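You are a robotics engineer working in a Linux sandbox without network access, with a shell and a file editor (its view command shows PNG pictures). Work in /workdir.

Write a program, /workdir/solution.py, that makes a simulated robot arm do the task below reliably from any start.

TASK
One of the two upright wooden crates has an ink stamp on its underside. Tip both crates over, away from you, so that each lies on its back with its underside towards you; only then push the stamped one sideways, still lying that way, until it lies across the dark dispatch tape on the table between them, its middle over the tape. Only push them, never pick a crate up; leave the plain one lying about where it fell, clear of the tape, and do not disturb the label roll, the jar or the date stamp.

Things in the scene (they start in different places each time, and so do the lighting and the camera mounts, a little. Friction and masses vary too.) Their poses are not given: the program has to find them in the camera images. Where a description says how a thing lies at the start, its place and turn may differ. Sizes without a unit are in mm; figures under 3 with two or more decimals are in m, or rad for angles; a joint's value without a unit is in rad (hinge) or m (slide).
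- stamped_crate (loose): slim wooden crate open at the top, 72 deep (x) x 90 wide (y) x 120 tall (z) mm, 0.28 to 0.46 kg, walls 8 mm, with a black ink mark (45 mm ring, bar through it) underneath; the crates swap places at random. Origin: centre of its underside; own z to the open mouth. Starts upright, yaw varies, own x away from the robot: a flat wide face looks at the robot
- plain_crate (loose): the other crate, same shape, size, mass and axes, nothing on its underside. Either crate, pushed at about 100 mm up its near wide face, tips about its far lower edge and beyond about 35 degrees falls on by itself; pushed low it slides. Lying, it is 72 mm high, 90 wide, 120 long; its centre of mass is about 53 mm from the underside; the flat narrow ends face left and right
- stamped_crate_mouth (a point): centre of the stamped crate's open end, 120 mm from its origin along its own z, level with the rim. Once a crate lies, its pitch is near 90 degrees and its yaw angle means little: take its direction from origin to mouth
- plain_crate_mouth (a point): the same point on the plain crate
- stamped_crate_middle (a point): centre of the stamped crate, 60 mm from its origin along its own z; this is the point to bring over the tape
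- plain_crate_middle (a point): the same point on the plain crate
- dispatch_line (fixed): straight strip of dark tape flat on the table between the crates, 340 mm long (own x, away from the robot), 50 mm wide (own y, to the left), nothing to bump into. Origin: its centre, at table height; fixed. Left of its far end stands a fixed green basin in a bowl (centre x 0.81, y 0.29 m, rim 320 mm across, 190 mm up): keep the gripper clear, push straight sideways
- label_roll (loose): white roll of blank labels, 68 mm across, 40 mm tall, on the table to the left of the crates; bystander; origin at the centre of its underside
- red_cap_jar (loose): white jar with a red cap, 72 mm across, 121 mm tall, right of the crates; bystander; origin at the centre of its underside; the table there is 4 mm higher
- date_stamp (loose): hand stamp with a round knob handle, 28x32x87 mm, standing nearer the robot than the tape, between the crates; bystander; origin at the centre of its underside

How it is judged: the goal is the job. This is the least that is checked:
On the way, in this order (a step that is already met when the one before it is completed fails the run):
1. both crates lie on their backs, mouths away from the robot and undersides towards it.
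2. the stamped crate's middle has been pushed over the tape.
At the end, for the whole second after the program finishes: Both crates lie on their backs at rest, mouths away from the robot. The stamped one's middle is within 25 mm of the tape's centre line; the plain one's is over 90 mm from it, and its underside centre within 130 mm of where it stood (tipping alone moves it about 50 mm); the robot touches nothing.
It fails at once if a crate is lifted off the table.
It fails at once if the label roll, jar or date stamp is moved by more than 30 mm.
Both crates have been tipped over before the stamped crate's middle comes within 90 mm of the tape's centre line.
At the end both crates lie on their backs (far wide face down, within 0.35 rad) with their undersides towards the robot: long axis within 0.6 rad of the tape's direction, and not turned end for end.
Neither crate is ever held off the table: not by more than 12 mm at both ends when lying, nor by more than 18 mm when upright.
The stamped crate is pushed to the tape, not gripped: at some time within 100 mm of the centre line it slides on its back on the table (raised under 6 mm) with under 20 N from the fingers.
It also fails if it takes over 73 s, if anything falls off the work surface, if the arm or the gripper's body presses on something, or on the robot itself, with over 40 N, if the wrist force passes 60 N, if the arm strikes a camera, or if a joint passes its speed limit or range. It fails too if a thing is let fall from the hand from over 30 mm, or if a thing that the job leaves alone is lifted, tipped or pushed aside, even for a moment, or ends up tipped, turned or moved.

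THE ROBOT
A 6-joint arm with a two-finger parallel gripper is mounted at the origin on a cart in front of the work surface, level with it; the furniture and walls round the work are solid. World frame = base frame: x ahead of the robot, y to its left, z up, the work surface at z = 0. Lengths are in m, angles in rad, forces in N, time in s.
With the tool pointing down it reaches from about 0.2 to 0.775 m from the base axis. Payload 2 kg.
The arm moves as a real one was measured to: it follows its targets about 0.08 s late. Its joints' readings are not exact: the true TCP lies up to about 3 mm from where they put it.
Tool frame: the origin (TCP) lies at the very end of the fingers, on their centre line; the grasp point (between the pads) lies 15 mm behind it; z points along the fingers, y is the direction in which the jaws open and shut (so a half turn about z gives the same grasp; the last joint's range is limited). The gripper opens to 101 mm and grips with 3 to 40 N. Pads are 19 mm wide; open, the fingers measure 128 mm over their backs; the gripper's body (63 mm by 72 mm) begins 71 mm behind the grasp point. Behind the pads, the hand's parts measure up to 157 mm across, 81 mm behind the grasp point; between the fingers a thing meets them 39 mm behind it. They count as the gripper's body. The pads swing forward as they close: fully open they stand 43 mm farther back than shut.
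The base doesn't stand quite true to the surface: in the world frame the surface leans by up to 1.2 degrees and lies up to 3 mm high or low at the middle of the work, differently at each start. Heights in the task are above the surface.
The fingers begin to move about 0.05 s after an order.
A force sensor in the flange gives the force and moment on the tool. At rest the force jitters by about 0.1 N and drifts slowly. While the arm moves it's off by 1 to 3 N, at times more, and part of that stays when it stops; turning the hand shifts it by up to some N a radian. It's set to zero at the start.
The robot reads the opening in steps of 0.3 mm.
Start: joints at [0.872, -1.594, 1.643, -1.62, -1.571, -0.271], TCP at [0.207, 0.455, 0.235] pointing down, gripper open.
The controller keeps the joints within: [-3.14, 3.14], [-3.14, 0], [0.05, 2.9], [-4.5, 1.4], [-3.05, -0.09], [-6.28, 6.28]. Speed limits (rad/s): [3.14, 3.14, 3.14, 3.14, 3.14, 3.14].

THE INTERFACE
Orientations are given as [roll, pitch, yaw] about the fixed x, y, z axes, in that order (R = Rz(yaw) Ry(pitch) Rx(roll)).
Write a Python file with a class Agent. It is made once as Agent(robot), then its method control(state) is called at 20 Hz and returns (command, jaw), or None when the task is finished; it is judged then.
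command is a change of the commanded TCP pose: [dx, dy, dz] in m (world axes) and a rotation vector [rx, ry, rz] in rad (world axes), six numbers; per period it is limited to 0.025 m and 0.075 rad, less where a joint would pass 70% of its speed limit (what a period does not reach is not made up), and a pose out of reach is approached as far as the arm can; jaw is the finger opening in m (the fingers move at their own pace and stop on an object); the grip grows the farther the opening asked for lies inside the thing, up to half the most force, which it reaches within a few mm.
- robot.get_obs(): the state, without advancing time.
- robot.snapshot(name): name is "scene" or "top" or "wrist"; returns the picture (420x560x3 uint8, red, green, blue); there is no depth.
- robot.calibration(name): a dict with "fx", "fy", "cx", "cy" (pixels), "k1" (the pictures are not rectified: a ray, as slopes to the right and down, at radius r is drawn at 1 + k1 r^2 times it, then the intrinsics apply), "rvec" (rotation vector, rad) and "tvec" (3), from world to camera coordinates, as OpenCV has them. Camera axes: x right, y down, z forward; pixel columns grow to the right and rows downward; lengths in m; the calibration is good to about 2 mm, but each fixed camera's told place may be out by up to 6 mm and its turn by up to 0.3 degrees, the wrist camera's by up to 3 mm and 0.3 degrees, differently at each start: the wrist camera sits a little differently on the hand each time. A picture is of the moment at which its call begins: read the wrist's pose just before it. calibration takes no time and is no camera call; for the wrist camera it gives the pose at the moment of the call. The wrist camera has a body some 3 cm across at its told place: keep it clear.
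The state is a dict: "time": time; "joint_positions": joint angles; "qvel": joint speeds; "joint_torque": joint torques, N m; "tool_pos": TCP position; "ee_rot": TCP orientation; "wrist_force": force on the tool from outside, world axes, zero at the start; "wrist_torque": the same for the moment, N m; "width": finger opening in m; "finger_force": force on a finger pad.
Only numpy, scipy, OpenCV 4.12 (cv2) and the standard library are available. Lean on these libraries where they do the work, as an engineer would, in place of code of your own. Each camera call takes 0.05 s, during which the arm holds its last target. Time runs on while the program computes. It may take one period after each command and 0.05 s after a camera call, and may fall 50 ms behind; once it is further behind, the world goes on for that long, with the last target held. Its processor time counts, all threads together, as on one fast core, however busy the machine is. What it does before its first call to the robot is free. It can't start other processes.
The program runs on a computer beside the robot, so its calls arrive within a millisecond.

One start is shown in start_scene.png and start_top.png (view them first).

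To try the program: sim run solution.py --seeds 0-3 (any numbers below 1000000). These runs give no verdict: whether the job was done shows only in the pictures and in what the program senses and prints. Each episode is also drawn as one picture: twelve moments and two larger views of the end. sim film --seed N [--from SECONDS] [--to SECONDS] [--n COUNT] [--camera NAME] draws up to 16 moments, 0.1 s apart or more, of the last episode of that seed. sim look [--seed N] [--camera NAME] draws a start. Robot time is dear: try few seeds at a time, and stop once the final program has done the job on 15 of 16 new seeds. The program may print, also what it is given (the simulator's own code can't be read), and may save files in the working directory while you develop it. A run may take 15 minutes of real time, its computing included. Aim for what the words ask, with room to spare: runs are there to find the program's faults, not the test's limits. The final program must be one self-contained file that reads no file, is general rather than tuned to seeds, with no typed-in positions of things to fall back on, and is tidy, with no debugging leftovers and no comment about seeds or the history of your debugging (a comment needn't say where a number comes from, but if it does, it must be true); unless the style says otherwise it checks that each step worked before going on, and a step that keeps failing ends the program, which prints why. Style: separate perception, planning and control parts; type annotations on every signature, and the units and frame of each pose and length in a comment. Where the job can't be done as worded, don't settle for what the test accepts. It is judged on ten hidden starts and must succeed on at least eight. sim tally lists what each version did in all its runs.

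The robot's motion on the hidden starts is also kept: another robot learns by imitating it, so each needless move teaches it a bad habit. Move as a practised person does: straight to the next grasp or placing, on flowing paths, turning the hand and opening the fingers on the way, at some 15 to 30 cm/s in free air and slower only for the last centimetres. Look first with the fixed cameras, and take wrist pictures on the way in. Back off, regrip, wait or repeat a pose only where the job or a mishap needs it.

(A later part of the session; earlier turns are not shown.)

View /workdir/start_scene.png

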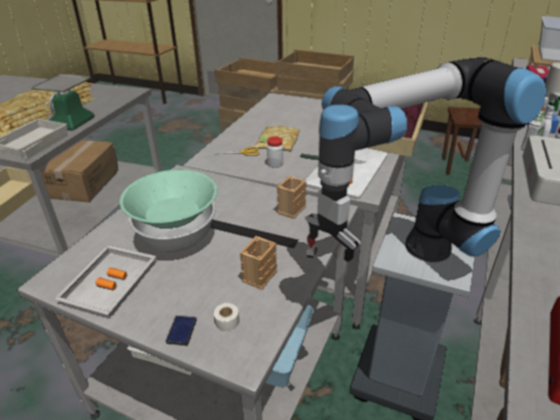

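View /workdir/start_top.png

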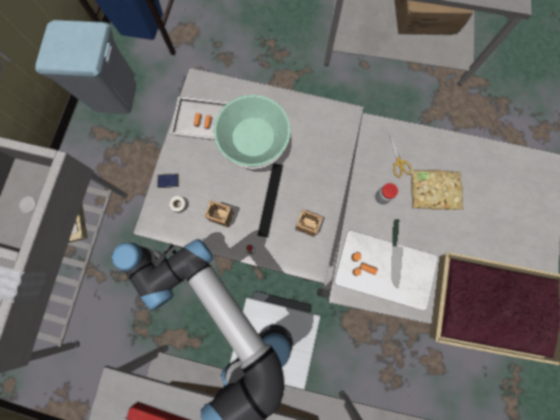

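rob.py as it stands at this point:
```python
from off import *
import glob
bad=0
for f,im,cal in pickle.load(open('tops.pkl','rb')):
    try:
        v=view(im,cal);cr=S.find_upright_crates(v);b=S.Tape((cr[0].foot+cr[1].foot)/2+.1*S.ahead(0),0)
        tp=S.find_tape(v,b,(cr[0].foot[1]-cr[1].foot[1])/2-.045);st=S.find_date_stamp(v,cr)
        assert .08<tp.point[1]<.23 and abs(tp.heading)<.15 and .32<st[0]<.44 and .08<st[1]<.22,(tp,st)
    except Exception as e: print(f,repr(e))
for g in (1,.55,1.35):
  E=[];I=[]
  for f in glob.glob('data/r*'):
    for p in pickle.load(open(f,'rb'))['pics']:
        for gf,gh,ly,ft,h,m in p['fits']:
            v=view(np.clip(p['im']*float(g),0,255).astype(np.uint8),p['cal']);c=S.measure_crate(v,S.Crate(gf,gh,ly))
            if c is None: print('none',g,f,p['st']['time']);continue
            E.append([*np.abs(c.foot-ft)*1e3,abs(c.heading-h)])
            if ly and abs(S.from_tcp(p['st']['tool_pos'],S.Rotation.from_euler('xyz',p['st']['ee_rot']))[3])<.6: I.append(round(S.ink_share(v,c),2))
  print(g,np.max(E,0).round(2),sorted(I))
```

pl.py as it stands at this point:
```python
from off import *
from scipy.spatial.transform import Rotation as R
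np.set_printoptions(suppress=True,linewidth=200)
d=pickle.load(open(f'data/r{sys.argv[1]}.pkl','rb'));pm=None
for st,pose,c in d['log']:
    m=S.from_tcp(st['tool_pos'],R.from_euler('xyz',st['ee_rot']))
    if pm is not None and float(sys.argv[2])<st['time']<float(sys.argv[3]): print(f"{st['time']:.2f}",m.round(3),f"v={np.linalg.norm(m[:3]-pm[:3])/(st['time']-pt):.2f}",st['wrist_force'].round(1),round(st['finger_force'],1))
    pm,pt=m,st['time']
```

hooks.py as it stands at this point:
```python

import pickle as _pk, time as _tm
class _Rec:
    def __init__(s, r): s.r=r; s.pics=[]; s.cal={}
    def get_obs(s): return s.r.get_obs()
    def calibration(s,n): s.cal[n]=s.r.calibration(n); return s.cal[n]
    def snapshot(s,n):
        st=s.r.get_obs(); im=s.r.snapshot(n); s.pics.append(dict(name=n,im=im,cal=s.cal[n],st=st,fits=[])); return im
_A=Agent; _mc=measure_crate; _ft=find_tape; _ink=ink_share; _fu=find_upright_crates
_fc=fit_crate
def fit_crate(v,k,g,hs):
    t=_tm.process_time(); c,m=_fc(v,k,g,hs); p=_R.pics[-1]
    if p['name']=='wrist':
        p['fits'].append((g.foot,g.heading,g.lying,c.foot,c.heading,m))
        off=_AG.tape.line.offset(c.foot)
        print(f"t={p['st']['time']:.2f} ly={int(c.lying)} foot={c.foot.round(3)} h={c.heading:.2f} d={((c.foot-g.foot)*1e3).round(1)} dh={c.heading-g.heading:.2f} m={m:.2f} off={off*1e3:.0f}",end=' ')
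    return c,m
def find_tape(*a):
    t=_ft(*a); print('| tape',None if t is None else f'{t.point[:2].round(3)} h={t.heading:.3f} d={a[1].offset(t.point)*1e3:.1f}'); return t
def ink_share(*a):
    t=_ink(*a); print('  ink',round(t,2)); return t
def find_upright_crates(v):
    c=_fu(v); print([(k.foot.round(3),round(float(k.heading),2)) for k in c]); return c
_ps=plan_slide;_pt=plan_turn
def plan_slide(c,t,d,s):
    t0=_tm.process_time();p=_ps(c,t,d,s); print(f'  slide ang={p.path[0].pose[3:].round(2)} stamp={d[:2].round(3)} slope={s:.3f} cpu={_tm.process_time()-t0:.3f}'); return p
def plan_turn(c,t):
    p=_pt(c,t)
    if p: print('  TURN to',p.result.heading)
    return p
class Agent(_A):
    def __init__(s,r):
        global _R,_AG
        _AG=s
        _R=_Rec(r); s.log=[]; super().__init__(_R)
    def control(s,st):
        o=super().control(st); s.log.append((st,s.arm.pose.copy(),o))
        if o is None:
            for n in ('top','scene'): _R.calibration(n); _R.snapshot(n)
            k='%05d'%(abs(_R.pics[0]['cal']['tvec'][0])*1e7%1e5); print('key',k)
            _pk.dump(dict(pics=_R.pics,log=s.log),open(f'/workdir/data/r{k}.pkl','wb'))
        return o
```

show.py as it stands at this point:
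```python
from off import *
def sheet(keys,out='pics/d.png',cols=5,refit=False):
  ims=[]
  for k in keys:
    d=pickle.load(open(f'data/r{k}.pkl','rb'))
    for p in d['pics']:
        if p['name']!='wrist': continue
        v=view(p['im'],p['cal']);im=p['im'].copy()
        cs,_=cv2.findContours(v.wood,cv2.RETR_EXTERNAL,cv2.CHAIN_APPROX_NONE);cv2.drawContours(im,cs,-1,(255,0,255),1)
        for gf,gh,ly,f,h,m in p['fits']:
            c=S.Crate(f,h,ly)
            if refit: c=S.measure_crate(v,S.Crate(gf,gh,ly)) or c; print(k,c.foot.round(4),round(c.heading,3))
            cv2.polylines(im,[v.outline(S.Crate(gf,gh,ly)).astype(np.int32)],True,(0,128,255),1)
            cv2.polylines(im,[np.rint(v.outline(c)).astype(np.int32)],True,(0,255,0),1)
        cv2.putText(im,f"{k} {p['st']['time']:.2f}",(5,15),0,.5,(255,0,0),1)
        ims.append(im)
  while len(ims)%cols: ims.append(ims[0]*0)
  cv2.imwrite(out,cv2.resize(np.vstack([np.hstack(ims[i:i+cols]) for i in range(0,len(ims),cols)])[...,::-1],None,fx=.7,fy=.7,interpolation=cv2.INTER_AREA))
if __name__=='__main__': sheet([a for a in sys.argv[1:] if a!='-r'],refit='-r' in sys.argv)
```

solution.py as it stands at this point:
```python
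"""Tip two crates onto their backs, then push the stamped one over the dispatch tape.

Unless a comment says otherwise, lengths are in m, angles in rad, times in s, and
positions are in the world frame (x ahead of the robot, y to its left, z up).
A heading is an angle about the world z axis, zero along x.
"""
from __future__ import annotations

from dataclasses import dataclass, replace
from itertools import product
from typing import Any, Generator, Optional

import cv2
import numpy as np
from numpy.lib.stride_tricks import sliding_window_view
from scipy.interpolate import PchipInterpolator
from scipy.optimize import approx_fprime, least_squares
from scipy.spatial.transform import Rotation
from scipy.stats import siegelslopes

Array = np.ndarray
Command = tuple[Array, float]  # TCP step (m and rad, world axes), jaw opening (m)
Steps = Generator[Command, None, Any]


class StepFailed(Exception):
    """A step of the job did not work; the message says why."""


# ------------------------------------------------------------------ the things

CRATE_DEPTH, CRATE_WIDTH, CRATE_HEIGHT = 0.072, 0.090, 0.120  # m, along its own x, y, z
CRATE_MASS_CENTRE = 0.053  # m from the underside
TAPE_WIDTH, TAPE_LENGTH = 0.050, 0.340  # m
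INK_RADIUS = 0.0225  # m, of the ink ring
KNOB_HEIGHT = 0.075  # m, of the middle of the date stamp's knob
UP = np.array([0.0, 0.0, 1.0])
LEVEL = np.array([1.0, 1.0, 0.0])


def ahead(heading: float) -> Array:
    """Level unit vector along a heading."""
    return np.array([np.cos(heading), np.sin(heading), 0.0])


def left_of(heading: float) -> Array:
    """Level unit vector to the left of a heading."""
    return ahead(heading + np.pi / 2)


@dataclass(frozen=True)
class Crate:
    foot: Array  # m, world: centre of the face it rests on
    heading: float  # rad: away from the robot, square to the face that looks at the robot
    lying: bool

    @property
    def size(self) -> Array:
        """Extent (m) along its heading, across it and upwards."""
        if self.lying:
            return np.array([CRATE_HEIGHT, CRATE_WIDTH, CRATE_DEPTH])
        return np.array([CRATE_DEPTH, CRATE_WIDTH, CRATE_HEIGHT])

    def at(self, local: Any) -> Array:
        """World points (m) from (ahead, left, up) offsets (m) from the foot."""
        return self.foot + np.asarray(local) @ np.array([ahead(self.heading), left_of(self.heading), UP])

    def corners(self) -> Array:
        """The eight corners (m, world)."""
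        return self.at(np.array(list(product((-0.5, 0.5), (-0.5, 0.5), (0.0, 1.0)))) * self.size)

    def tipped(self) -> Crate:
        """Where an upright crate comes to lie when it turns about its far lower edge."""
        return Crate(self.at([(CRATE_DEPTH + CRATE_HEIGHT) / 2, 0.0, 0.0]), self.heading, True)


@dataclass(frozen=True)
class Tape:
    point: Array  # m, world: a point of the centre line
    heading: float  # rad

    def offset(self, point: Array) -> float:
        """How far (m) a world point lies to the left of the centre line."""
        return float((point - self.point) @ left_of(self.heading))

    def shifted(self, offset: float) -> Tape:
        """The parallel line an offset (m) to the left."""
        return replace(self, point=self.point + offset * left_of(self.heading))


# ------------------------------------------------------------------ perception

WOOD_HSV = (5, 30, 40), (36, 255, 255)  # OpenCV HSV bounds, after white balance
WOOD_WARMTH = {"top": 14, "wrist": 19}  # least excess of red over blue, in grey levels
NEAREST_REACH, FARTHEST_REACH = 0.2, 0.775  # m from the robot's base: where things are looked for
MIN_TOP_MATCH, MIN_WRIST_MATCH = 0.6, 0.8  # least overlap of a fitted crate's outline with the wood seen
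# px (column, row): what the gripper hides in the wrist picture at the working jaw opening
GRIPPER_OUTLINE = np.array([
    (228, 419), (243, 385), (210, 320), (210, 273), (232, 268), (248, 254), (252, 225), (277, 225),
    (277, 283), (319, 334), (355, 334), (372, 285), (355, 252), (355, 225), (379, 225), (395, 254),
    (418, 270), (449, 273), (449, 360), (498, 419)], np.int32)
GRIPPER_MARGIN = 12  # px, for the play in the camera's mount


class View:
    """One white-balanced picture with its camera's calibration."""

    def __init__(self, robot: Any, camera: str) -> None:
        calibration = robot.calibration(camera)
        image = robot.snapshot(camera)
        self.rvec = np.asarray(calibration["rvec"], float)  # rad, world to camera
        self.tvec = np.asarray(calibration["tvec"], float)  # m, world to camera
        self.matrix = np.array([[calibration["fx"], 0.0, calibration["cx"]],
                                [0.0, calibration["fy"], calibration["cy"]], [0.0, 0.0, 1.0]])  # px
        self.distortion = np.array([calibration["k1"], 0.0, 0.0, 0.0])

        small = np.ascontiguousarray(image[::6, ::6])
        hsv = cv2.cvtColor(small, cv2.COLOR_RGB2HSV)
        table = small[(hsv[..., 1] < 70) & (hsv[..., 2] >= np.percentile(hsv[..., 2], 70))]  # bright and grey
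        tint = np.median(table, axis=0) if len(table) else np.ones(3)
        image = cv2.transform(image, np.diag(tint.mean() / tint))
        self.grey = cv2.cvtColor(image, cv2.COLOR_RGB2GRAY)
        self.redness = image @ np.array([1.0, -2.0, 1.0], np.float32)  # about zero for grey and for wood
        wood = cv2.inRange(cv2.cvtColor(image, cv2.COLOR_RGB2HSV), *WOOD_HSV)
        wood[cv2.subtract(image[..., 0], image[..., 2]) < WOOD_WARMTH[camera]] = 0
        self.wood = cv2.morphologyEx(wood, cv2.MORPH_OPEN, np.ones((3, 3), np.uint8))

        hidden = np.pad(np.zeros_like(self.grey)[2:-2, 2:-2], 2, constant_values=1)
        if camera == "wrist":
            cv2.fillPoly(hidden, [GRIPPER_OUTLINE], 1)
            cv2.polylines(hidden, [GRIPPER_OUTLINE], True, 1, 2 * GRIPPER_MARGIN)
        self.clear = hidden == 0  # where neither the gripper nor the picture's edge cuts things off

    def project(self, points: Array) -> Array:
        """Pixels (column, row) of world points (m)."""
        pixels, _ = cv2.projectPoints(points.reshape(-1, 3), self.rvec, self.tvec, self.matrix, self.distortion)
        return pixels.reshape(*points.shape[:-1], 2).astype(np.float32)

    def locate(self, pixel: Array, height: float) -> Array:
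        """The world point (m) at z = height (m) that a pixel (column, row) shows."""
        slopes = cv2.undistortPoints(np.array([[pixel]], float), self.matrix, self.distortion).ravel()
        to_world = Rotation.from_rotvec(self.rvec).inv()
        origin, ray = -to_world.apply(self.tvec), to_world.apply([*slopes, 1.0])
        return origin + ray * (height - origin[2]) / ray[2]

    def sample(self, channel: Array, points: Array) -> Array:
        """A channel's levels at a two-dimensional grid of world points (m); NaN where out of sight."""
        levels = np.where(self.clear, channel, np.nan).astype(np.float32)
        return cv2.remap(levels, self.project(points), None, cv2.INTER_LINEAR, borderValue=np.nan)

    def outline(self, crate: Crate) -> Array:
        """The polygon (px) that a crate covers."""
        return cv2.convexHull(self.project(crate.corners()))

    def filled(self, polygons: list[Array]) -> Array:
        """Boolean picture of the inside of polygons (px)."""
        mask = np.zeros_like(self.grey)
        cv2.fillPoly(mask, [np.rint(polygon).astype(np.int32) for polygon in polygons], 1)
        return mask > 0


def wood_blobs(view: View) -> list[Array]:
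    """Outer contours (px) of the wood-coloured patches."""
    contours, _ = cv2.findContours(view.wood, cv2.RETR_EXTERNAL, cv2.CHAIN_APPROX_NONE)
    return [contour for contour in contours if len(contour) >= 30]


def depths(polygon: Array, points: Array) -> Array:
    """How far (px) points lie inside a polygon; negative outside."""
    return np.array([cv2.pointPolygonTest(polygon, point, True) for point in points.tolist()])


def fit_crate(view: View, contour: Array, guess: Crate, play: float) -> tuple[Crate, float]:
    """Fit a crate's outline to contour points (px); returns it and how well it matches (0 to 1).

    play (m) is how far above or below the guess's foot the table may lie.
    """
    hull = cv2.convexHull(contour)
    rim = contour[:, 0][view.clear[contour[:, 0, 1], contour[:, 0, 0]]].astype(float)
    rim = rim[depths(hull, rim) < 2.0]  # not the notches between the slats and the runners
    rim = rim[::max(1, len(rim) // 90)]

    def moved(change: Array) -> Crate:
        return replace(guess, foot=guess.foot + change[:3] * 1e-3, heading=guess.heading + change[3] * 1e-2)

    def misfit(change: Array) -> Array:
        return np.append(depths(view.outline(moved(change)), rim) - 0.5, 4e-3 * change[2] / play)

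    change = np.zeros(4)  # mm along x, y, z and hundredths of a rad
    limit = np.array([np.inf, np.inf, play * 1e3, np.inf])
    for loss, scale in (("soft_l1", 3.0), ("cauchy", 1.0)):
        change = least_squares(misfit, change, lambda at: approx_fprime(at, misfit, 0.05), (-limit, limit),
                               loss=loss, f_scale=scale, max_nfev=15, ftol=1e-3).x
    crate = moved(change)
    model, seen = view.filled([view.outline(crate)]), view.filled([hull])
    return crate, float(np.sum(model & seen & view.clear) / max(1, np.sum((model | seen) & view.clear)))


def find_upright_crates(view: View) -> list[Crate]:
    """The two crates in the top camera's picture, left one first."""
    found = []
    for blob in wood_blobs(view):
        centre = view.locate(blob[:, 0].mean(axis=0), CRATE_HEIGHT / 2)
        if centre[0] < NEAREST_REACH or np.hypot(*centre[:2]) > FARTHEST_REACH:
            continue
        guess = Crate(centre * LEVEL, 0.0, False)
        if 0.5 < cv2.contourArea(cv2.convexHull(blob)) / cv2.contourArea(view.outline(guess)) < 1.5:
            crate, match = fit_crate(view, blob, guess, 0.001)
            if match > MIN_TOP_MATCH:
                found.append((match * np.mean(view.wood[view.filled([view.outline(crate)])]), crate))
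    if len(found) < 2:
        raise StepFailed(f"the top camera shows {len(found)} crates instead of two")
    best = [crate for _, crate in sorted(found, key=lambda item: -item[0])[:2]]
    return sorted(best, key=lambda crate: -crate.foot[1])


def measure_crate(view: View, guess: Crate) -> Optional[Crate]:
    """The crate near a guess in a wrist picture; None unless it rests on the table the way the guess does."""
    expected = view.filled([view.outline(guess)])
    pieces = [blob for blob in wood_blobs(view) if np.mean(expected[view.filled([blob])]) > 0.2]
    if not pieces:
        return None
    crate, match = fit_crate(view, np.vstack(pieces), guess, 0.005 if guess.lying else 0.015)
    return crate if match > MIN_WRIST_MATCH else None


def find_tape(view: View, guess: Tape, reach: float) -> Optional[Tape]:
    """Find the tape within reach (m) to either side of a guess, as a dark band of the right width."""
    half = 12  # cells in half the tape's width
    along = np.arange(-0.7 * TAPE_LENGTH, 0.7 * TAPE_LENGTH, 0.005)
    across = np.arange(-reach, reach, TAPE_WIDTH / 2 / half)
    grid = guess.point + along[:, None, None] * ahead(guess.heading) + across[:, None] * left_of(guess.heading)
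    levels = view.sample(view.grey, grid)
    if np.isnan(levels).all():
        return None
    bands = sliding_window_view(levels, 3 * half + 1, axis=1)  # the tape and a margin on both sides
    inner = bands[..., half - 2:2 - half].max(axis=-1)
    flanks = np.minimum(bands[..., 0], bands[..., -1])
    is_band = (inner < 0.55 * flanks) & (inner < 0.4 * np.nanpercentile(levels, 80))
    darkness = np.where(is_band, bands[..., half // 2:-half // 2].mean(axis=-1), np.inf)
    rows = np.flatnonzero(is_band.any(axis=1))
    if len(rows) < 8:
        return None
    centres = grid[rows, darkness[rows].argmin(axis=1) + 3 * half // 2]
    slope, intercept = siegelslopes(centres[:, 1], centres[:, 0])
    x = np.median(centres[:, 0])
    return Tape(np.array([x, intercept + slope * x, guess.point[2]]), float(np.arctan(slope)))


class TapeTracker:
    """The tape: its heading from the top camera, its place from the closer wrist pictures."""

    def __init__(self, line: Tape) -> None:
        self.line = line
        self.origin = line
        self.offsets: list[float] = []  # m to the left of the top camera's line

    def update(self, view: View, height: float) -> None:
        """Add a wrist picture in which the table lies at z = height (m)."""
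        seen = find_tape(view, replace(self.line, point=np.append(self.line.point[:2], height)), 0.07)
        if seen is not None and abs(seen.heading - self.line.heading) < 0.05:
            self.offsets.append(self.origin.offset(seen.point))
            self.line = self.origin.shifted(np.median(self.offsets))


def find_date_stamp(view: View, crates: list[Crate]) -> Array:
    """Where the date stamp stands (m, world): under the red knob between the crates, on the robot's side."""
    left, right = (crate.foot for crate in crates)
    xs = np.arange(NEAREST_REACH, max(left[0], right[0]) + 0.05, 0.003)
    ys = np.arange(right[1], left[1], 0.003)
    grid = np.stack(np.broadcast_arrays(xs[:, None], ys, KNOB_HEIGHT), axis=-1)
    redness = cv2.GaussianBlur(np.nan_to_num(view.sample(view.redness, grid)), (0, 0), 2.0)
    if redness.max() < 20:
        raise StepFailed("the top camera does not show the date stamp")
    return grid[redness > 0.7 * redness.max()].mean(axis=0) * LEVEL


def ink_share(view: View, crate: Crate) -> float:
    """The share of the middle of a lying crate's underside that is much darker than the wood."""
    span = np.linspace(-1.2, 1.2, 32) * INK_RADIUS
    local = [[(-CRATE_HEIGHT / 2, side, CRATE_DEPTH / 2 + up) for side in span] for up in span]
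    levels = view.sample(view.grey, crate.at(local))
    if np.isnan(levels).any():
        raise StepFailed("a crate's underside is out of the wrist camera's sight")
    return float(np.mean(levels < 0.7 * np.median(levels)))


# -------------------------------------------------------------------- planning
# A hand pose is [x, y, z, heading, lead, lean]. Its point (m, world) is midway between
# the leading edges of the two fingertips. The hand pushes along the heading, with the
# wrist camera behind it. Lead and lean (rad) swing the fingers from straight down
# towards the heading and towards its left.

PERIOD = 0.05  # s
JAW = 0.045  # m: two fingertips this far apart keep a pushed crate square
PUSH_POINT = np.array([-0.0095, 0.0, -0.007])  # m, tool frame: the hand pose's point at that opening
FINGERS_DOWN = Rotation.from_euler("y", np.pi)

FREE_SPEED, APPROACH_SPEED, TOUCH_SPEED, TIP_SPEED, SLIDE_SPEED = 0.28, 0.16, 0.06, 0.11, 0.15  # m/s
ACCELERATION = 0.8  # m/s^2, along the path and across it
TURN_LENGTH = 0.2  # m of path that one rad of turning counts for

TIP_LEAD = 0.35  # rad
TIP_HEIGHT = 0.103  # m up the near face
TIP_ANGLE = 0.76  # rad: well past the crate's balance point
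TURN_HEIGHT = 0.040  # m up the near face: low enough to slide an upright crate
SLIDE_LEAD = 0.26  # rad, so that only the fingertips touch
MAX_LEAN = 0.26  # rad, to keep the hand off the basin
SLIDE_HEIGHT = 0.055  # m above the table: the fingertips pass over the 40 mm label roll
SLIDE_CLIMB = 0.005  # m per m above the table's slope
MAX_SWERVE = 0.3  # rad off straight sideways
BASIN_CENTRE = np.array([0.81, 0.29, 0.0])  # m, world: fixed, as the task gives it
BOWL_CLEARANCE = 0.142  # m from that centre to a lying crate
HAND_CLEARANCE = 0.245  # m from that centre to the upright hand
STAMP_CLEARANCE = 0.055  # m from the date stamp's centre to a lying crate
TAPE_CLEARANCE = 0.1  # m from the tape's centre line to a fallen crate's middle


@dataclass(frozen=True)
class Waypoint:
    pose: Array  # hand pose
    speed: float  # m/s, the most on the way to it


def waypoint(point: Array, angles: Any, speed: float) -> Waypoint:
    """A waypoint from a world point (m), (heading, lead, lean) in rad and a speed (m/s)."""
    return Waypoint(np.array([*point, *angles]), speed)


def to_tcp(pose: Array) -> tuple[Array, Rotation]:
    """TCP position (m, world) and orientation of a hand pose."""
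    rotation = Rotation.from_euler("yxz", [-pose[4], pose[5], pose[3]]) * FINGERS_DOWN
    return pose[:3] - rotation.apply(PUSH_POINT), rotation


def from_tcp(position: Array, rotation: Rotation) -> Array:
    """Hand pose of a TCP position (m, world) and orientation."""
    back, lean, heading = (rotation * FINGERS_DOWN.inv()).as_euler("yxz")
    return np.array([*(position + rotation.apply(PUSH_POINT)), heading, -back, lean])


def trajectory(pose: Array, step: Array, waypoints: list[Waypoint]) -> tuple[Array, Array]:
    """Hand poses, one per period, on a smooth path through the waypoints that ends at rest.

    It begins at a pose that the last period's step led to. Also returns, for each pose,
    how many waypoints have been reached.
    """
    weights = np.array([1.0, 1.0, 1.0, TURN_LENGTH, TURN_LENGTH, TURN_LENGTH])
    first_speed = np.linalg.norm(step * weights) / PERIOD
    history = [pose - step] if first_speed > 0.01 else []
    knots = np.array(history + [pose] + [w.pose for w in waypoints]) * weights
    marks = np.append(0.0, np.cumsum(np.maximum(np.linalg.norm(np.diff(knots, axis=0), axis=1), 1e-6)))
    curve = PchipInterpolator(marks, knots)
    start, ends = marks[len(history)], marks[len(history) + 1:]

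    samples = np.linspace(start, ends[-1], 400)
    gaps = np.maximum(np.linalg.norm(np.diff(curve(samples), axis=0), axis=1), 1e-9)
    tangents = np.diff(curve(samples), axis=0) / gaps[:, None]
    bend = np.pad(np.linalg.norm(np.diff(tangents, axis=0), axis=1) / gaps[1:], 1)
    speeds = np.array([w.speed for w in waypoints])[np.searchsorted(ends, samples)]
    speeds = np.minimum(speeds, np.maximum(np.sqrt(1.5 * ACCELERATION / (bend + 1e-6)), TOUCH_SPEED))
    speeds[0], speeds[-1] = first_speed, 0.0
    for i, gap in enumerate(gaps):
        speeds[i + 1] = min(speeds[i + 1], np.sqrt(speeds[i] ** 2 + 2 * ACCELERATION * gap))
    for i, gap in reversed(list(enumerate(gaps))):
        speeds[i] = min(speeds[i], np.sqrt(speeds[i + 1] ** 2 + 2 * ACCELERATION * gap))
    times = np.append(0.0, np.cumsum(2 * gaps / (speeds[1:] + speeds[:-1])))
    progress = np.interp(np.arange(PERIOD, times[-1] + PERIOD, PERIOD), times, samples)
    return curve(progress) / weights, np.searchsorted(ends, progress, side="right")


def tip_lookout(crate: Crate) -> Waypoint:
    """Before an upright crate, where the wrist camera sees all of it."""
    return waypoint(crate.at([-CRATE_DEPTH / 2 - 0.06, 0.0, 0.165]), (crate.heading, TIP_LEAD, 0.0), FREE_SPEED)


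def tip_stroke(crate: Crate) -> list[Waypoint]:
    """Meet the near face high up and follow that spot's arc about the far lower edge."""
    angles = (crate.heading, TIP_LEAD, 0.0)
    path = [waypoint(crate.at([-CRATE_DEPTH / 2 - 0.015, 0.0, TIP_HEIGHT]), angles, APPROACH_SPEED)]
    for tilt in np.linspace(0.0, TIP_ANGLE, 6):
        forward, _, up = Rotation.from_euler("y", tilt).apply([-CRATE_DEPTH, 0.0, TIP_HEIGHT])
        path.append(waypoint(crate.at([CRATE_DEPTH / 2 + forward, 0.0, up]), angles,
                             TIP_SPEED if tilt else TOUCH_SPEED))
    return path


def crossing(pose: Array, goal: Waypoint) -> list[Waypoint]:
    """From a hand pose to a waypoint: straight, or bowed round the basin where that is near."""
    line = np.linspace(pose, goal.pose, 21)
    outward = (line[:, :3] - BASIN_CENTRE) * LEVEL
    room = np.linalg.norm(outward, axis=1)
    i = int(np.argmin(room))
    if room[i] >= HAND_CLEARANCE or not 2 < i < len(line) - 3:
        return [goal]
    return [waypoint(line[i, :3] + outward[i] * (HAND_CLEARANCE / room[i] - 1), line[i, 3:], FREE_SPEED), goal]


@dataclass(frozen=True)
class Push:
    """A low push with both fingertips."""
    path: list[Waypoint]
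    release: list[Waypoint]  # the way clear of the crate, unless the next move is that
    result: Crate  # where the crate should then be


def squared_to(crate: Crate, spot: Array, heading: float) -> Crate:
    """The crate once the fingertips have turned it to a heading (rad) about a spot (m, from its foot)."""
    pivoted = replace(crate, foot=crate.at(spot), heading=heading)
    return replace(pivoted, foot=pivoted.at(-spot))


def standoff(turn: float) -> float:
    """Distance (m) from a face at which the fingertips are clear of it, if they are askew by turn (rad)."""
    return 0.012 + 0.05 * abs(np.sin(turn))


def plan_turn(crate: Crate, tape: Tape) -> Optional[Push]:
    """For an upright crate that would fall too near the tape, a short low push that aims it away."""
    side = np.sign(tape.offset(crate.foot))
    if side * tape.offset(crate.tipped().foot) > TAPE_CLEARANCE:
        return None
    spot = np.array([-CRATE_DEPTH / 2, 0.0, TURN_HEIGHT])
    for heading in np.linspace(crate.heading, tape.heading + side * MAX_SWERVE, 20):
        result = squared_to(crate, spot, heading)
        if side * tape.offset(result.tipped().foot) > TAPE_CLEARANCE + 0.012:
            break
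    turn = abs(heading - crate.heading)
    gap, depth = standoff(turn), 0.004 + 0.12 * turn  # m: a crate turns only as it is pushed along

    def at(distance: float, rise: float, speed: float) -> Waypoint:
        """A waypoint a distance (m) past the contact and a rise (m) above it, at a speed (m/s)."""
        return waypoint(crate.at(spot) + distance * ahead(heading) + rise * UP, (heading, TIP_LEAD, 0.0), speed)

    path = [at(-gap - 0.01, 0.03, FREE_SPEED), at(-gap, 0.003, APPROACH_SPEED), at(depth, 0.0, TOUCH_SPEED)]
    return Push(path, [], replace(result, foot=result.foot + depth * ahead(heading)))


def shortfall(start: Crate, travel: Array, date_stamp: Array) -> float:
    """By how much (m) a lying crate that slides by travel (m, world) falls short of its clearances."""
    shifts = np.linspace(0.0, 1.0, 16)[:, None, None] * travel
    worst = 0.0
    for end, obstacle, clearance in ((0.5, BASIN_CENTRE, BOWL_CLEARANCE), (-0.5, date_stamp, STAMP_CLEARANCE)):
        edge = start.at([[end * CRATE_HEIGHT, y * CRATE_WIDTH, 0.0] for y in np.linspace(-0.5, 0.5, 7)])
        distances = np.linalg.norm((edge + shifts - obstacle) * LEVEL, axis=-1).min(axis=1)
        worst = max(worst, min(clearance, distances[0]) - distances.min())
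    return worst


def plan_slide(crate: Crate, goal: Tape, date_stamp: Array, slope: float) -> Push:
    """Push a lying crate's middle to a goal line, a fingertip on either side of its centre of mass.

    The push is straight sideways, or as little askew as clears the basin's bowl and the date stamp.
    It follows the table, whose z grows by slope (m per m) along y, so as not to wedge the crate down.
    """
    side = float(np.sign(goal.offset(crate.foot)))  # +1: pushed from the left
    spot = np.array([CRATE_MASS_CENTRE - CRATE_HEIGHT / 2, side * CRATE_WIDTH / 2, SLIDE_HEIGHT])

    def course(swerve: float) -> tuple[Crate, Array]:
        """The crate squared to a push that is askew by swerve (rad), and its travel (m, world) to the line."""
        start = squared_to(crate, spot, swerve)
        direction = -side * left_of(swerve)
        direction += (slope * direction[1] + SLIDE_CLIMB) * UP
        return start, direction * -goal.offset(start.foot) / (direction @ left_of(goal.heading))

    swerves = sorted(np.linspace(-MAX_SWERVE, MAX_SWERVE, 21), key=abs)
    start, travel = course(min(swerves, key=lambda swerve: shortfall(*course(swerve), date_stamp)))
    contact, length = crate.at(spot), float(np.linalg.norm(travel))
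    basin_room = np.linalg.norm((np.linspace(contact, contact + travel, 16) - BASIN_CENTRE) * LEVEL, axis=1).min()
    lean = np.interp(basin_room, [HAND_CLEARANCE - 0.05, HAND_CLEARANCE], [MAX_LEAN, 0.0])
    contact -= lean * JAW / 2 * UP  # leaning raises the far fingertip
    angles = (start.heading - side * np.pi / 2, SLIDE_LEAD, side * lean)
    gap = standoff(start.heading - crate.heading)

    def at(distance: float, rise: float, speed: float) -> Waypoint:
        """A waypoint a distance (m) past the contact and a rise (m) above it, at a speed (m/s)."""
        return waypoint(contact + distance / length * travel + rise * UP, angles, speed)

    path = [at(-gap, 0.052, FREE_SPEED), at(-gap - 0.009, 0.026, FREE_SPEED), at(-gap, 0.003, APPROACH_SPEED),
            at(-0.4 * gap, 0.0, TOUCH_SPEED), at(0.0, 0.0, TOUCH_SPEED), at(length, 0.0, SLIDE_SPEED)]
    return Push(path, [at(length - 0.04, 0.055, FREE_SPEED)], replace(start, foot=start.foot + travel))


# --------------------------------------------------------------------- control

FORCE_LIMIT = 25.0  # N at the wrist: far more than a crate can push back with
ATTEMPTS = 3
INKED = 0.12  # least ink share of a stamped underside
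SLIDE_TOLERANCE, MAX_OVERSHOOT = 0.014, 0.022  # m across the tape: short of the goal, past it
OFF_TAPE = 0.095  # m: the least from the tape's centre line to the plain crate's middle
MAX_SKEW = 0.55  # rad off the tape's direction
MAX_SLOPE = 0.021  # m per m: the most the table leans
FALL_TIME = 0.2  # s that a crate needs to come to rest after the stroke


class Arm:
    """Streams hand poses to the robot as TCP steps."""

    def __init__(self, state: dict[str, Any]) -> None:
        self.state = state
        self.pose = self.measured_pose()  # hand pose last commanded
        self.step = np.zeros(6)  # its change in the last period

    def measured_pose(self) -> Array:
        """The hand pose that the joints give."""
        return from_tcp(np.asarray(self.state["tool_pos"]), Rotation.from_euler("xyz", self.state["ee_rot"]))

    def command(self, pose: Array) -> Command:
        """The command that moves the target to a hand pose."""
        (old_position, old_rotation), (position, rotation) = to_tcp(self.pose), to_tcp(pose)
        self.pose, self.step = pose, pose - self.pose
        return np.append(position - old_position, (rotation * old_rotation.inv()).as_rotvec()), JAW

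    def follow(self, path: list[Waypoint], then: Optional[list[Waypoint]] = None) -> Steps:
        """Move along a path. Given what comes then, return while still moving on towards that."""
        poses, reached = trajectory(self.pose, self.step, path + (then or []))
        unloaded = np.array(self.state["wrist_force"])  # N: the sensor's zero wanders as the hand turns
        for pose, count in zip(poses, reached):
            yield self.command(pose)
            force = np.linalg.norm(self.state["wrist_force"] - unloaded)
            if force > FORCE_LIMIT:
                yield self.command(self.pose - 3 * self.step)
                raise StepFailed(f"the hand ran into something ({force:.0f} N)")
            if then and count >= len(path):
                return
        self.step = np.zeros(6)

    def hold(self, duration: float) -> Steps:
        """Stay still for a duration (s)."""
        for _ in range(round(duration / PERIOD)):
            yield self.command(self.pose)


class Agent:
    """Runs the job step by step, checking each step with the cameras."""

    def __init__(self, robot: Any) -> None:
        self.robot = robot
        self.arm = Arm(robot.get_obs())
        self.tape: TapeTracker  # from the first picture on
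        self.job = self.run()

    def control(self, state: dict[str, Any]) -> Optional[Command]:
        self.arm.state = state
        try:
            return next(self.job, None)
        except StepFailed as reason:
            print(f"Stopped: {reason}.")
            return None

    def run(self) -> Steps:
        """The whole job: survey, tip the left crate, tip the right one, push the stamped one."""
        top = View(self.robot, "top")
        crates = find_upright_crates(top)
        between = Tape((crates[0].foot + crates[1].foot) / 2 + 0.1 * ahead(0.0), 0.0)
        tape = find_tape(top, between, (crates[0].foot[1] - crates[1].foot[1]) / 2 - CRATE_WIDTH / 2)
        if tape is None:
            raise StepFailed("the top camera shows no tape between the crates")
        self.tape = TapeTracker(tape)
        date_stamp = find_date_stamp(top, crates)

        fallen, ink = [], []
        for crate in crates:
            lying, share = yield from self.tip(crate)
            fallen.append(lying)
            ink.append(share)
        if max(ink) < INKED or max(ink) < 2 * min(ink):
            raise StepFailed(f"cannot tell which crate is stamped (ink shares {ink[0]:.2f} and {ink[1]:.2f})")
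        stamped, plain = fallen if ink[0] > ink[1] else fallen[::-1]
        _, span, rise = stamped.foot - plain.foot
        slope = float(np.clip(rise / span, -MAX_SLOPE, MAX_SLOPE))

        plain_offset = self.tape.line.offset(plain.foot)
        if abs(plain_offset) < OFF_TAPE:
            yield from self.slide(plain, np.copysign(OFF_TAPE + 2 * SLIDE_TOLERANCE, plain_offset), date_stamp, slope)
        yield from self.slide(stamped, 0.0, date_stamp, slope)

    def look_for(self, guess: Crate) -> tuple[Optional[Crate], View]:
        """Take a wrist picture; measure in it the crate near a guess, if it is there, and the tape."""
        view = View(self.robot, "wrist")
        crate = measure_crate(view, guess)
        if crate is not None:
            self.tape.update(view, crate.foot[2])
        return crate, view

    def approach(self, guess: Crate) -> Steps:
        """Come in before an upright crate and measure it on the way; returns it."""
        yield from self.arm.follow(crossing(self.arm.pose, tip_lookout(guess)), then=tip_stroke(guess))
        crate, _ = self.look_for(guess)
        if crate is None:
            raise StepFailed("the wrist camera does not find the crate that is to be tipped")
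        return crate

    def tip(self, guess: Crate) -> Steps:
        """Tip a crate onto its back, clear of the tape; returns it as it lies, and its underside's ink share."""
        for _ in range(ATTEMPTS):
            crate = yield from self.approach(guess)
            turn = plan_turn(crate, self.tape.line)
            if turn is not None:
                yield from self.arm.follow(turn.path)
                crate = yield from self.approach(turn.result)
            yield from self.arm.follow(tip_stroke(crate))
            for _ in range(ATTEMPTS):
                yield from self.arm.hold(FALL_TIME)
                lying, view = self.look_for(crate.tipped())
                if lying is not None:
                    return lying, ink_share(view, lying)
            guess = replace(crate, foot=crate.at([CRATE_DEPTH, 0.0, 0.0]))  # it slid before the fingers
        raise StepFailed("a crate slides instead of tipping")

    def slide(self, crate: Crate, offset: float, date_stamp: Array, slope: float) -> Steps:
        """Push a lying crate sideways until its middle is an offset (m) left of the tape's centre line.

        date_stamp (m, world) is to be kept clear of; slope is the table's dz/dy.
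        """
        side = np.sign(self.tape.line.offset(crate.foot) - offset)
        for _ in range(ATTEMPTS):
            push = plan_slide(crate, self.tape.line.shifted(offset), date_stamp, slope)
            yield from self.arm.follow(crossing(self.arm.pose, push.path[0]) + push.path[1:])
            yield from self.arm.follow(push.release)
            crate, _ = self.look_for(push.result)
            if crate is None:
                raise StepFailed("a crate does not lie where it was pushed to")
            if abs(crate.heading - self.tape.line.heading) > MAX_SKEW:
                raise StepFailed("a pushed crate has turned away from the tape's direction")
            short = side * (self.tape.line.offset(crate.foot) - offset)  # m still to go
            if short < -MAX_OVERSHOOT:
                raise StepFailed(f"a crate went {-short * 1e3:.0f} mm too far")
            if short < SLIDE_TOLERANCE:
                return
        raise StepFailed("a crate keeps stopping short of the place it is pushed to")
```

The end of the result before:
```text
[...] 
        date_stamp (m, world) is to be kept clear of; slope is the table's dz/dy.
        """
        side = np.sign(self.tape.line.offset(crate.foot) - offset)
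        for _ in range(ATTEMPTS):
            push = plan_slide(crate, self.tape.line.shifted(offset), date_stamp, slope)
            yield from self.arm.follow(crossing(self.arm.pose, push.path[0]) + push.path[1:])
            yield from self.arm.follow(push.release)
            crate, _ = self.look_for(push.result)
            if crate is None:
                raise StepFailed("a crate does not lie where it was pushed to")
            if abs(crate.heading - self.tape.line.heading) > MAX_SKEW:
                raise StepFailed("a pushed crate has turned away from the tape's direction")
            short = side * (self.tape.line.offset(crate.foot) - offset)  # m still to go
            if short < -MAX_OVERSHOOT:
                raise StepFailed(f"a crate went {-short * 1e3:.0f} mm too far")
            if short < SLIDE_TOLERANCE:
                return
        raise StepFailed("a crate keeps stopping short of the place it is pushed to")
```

```bash
cd /workdir; python - <<'E'
s=open('solution.py').read()
s=s.replace("(crates[0].foot[1] - crates[1].foot[1]) / 2 - CRATE_WIDTH / 2)","(crates[0].foot[1] - crates[1].foot[1]) / 2)")
s=s.replace('''def plan_turn(crate: Crate, tape: Tape) -> Optional[Push]:
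    """For an upright crate that would fall too near the tape, a short low push that aims it away."""''','''def plan_turn(crate: Crate, tape: Tape, date_stamp: Array) -> Optional[Push]:
    """For an upright crate that would fall too near the tape, a short low push that aims it away.

    None if there is no need, or if the date stamp (m, world) leaves the hand no room.
    """''')
s=s.replace('''    turn = abs(heading - crate.heading)
''','''    if abs((date_stamp - crate.at(spot)) @ left_of(heading)) < STAMP_CLEARANCE + JAW / 2:
        return None
    turn = abs(heading - crate.heading)
''')
s=s.replace("plan_turn(crate, self.tape.line)","plan_turn(crate, self.tape.line, self.date_stamp)")
s=s.replace("        date_stamp = find_date_stamp","        self.date_stamp = find_date_stamp").replace("plain_offset), date_stamp, slope)","plain_offset), slope)").replace("0.0, date_stamp, slope)","0.0, slope)")
s=s.replace("offset: float, date_stamp: Array, slope: float) -> Steps","offset: float, slope: float) -> Steps").replace("        date_stamp (m, world) is to be kept clear of; slope is the table's dz/dy.","        slope (m per m) is the table's rise along y.").replace("shifted(offset), date_stamp, slope)","shifted(offset), self.date_stamp, slope)")
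s=s.replace("        self.tape: TapeTracker  # from the first picture on\n","        self.tape: TapeTracker  # found in the first picture\n        self.date_stamp: Array  # m, world; found in the first picture\n")
s=s.replace("where the wrist camera sees all of it","where the wrist camera sees it past the fingers")
s=s.replace("    follows the table","    follows the table").replace("    It follows the table, whose z grows by slope (m per m) along y, so as not to wedge the crate down.","    It follows the table, whose z grows by slope (m per m) along y, so as not to wedge the crate down.\n    date_stamp is in m, world.")
s=s.replace('''    """By how much (m) a lying crate that slides by travel (m, world) falls short of its clearances."""''','''    """By how much (m) a crate sliding by travel falls short of its clearances; both vectors in m, world."""''')
s=s.replace("SLIDE_HEIGHT])\n","SLIDE_HEIGHT])  # m, from its foot\n").replace("TURN_HEIGHT])\n","TURN_HEIGHT])  # m, from its foot\n")
s=s.replace("STAMP_CLEARANCE = 0.055  # m from the date stamp's centre to a lying crate","STAMP_CLEARANCE = 0.055  # m from the date stamp's centre to a crate or a finger")
open('solution.py','w').write(s)
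h=open('hooks.py').read().replace("def plan_turn(c,t):\n    p=_pt(c,t)","def plan_turn(c,t,d):\n    p=_pt(c,t,d)")
open('hooks.py','w').write(h)
E
awk 'length>120' solution.py; python rob.py | head -3 | cut -c1-100
cat > force.py <<'E'
OFF_TAPE=0.2
_ts=tip_stroke;_n=[0,0]
def tip_stroke(c):
    _n[0]+=1
    if _n[0]==2:
        a=(c.heading,TIP_LEAD,0.)
        return [waypoint(c.at([-.055,0,.04]),a,.16),waypoint(c.at([.01,0,.04]),a,.1)]
    return _ts(c)
_ps2=plan_slide
def plan_slide(c,t,d,s):
    _n[1]+=1
    if _n[1]==2: t=t.shifted(.025*np.sign(t.offset(c.foot)))
    return _ps2(c,t,d,s)
E
cat solution.py hooks.py force.py > devf.py; sim run devf.py --seeds 108
```

```text
1 [3.810e+00 1.730e+01 2.253e+01 1.000e-02] [0.0, 0.0, 0.0, 0.0, 0.0, 0.0, 0.0, 0.0, 0.0, 0.27, 0.28
0.55 [4.590e+00 1.894e+01 2.422e+01 1.000e-02] [0.0, 0.0, 0.0, 0.0, 0.0, 0.0, 0.0, 0.0, 0.0, 0.27, 0
1.35 [3.540e+00 1.684e+01 2.256e+01 1.000e-02] [0.0, 0.0, 0.0, 0.0, 0.0, 0.0, 0.0, 0.0, 0.0, 0.27, 0
seed 108: ran (5.4 s)
  peaks (forces smoothed over 0.04 s; joint_speed as a share of its limit): {'wrist_N': 8.44, 'joint_speed': 0.52}
  printed:
    [(array([ 0.42 ,  0.288, -0.   ]), 0.04), (array([ 0.524, -0.074,  0.   ]), -0.05)]
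    | tape [0.601 0.145] h=0.000 d=37.9
    t=2.10 ly=0 foot=[0.424 0.29  0.   ] h=0.04 d=[4.4 1.7 0.5] dh=-0.00 m=0.99 off=145 | tape [0.541 0.147] h=-0.104 d=2.4
    t=3.95 ly=1 foot=[0.5   0.293 0.002] h=0.03 d=[-19.5  -0.8   1.3] dh=-0.01 m=0.99 off=148 | tape [0.578 0.146] h=-0.038 d=0.8
    Stopped: a crate's underside is out of the wrist camera's sight.
    key 90484
seed 108 drawn, picture: /workdir/pics/film_24_108.png
1 run
```

```bash
cd /workdir; python pl.py 90484 2.8 4; sim film --seed 108 --from 2.8 --to 4.0 --n 12 --camera wrist; python show.py 90484
```

View /workdir/pics/film_24_108.png

```text
2.85 [0.353 0.286 0.064 0.042 0.35  0.   ] v=0.16 [-2.3 -1.8  0.5] 0.0
2.90 [ 0.356  0.286  0.056  0.042  0.35  -0.   ] v=0.16 [-2.4 -1.5  0.7] 0.0
2.95 [ 0.359  0.287  0.049  0.042  0.35  -0.   ] v=0.15 [-2.2 -1.8 -1. ] 0.0
3.00 [ 0.363  0.287  0.044  0.042  0.349 -0.   ] v=0.13 [-2.2 -1.2 -1.4] 0.0
3.05 [ 0.367  0.287  0.041  0.042  0.349 -0.001] v=0.11 [-1.1 -2.5 -1. ] 0.0
3.10 [ 0.372  0.287  0.04   0.042  0.349 -0.   ] v=0.10 [-1.3 -1.9 -0.6] 0.0
3.15 [ 0.378  0.288  0.04   0.042  0.349 -0.   ] v=0.10 [-1.7 -2.4 -0.5] 0.0
3.20 [ 0.383  0.288  0.04   0.042  0.349 -0.   ] v=0.10 [-8.5 -0.9  2.5] 3.0
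3.25 [0.387 0.288 0.04  0.042 0.349 0.   ] v=0.10 [-7.2 -2.3  3.9] 2.9
3.30 [0.392 0.289 0.04  0.042 0.349 0.   ] v=0.10 [-8.6 -2.1  4.5] 3.2
3.35 [0.397 0.289 0.04  0.042 0.349 0.   ] v=0.10 [-8.3 -2.5  5.8] 3.2
3.40 [0.402 0.289 0.04  0.042 0.35  0.   ] v=0.10 [-8.2 -2.5  4.8] 3.2
3.45 [0.407 0.289 0.04  0.042 0.35  0.   ] v=0.10 [-7.7 -1.9  4.8] 3.1
3.50 [0.412 0.289 0.04  0.042 0.35  0.   ] v=0.10 [-8.2 -1.7  4.1] 3.1
3.55 [0.417 0.29  0.04  0.042 0.35  0.   ] v=0.10 [-8.6 -2.3  4.2] 3.2
3.60 [0.422 0.29  0.04  0.042 0.35  0.   ] v=0.10 [-7.7 -2.9  4. ] 3.1
3.65 [0.427 0.29  0.04  0.042 0.35  0.   ] v=0.10 [-7.1 -2.2  3.7] 3.0
3.70 [0.431 0.29  0.04  0.042 0.35  0.   ] v=0.07 [-6.2 -2.   3.4] 2.8
3.75 [0.433 0.29  0.04  0.042 0.35  0.   ] v=0.04 [-6.5 -2.3  4.2] 2.8
3.80 [0.434 0.29  0.04  0.042 0.35  0.   ] v=0.01 [-7.6 -2.4  4.5] 3.1
3.85 [0.434 0.29  0.04  0.042 0.35  0.   ] v=0.00 [-8.1 -2.7  5.2] 3.3
3.90 [0.434 0.29  0.04  0.042 0.35  0.   ] v=0.00 [-8.  -2.6  4.9] 3.2
3.95 [0.434 0.29  0.04  0.042 0.35  0.   ] v=0.00 [-7.9 -2.6  4.7] 3.1
picture: /workdir/pics/part_2_108.png
```

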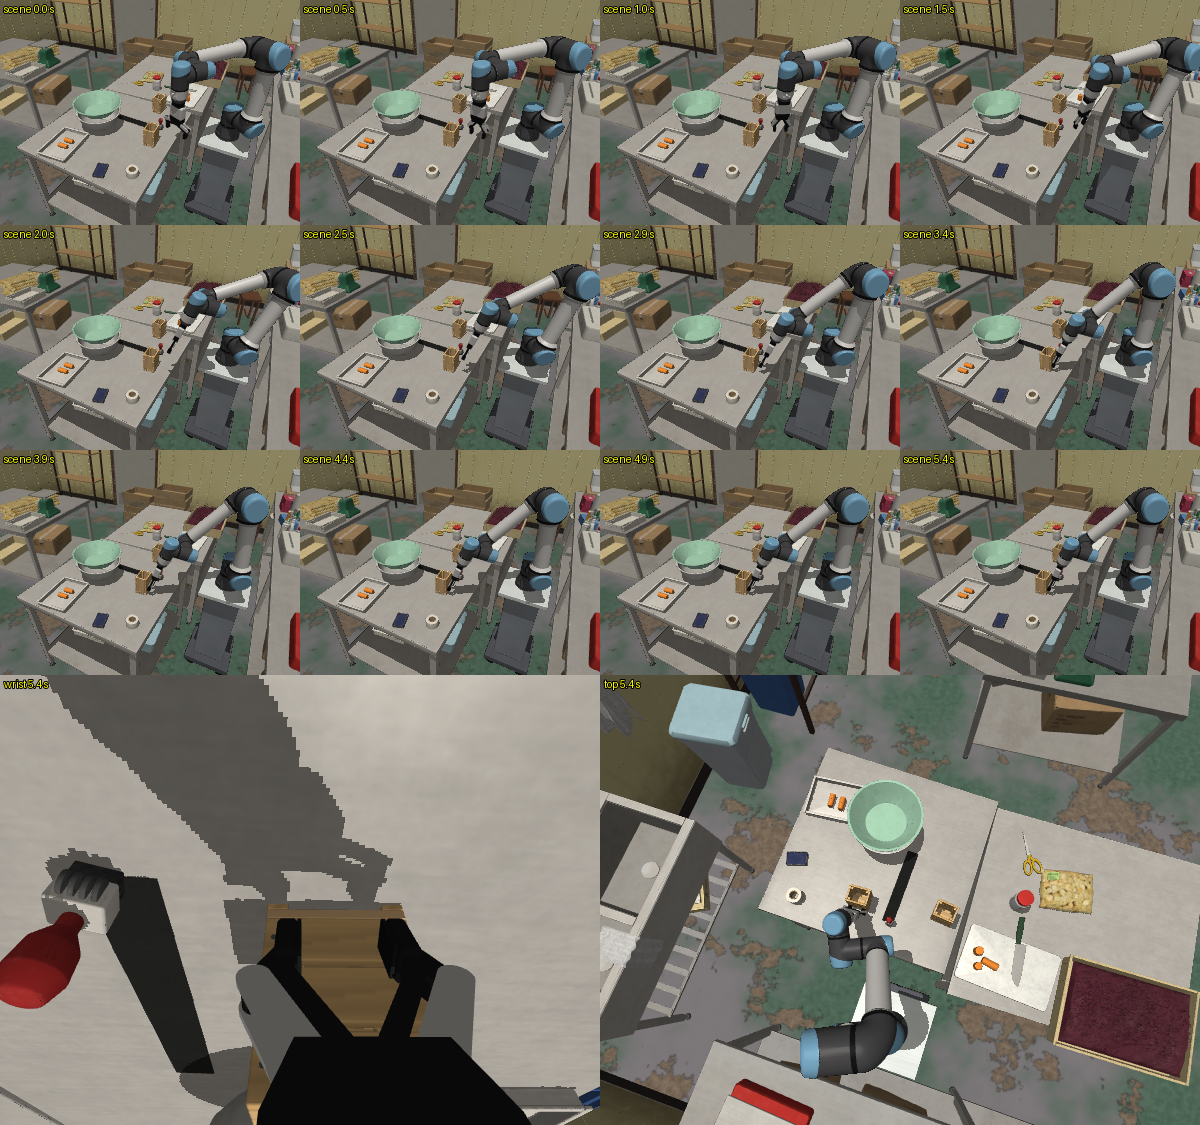

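```bash
cd /workdir; python - <<'E'
s=open('solution.py').read()
a=s.index("def measure_crate"); b=s.index("def find_tape")
s=s[:a]+'''def measure_crate(view: View, guesses: list[Crate]) -> Optional[Crate]:
    """The crate in a wrist picture, fitted from whichever guess explains it best; None if none does."""
    blobs = wood_blobs(view)
    best, best_match = None, MIN_WRIST_MATCH
    for guess in guesses:
        expected = view.filled([view.outline(guess)])
        pieces = [blob for blob in blobs if np.mean(expected[view.filled([blob])]) > 0.2]
        if pieces:
            crate, match = fit_crate(view, np.vstack(pieces), guess, 0.005 if guess.lying else 0.015)
            if match > best_match:
                best, best_match = crate, match
    return best


'''+s[b:]
s=s.replace("def look_for(self, guess: Crate)","def look_for(self, *guesses: Crate)").replace("measure_crate(view, guess)","measure_crate(view, list(guesses))").replace("the crate near a guess, if it is there","the crate near one of the guesses, if it is there")
a=s.index("            for _ in range(ATTEMPTS):\n                yield from self.arm.hold"); b=s.index('        raise StepFailed("a crate slides')
s=s[:a]+'''            guess, view = yield from self.watch_fall(crate)
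            if guess.lying:
                return guess, ink_share(view, guess)
'''+s[b:]
s=s.replace('''    def tip(self''','''    def watch_fall(self, crate: Crate) -> Steps:
        """See whether a crate fell or only slid before the fingers; returns it, and the picture."""
        slid = replace(crate, foot=crate.at([CRATE_DEPTH + 0.01, 0.0, 0.0]))
        for _ in range(ATTEMPTS):
            yield from self.arm.hold(FALL_TIME)
            seen, view = self.look_for(crate.tipped(), slid)
            if seen is not None:
                return seen, view
        raise StepFailed("the wrist camera does not find the crate after the tipping stroke")

    def tip(self''')
s=s.replace("    result: Crate  # where","    result: Crate  # where").replace("SLIDE_HEIGHT])  # m, from its foot","SLIDE_HEIGHT])  # m, from its foot")
open('solution.py','w').write(s)
E
sed -i 's/S.measure_crate(v,S.Crate(gf,gh,ly))/S.measure_crate(v,[S.Crate(gf,gh,ly)])/' rob.py show.py
sed -i 's/waypoint(c.at(\[.01,0,.04\]),a,.1)\]/waypoint(c.at([.035,0,.04]),a,.1),waypoint(c.at([.028,0,.05]),a,.1),waypoint(c.at([.028,0,.125]),a,.2)]/' force.py
cat solution.py hooks.py force.py > devf.py; sim run devf.py --seeds 108
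```

```text
seed 108: ran (23.3 s)
  peaks (forces smoothed over 0.04 s; joint_speed as a share of its limit): {'wrist_N': 8.2, 'joint_speed': 0.52}
  printed:
    [(array([ 0.42 ,  0.288, -0.   ]), 0.04), (array([ 0.524, -0.074,  0.   ]), -0.05)]
    | tape [0.601 0.145] h=0.000 d=37.9
    t=2.10 ly=0 foot=[0.424 0.29  0.   ] h=0.04 d=[4.4 1.7 0.5] dh=-0.00 m=0.99 off=145 | tape [0.541 0.147] h=-0.104 d=2.4
    t=4.80 ly=1 foot=[0.522 0.293 0.003] h=0.03 d=[ 2.2 -0.6  2.3] dh=-0.01 m=0.91 off=148 t=4.80 ly=0 foot=[0.498 0.292 0.003] h=0.03 d=[-7.8 -0.7  2.4] dh=-0.01 m=0.99 off=147 | tape [0.561 0.148] h=-0.035 d=2.7
    t=5.40 ly=0 foot=[0.499 0.292 0.002] h=0.03 d=[ 0.8 -0.1 -1. ] dh=0.00 m=0.99 off=145 | tape [0.566 0.147] h=-0.018 d=-0.3
    t=7.45 ly=1 foot=[0.594 0.296 0.006] h=0.03 d=[-1.   1.1  4.4] dh=-0.01 m=0.99 off=149 t=7.45 ly=0 foot=[ 0.573  0.3   -0.011] h=0.18 d=[ -8.3   4.9 -13.4] dh=0.15 m=0.91 off=152 | tape [0.578 0.149] h=-0.042 d=1.7
      ink 0.0
    t=9.20 ly=0 foot=[ 0.527 -0.068 -0.002] h=-0.11 d=[ 2.7  5.8 -1.5] dh=-0.06 m=0.99 off=-216 | tape [0.573 0.151] h=-0.007 d=3.6
    t=11.30 ly=1 foot=[ 0.622 -0.078  0.002] h=-0.12 d=[-0.5  0.2  3.8] dh=-0.01 m=0.99 off=-227 t=11.30 ly=0 foot=[ 0.598 -0.076 -0.014] h=-0.14 d=[-10.4   1.3 -12.7] dh=-0.03 m=0.90 off=-224 | tape None
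      ink 0.28
      slide ang=[ 1.57  0.26 -0.12] stamp=[0.421 0.138] slope=0.011 cpu=0.004
    t=15.20 ly=1 foot=[0.591 0.383 0.004] h=0.01 d=[-4.1  6.1 -3.9] dh=0.01 m=0.99 off=234 | tape None
      slide ang=[ 1.57  0.26 -0.  ] stamp=[0.421 0.138] slope=0.011 cpu=0.004
    t=19.90 ly=1 foot=[0.612 0.129 0.001] h=0.01 d=[-4.3  5.7 -4. ] dh=0.01 m=0.97 off=-19 | tape None
      slide ang=[ 1.57  0.26 -0.  ] stamp=[0.421 0.138] slope=0.011 cpu=0.004
    t=21.85 ly=1 foot=[0.612 0.155 0.002] h=0.01 d=[-0.2  6.4 -0.2] dh=0.01 m=0.99 off=6 | tape [0.466 0.156] h=-0.000 d=7.1
    key 90484
seed 108 drawn, picture: /workdir/pics/film_25_108.png
1 run
```

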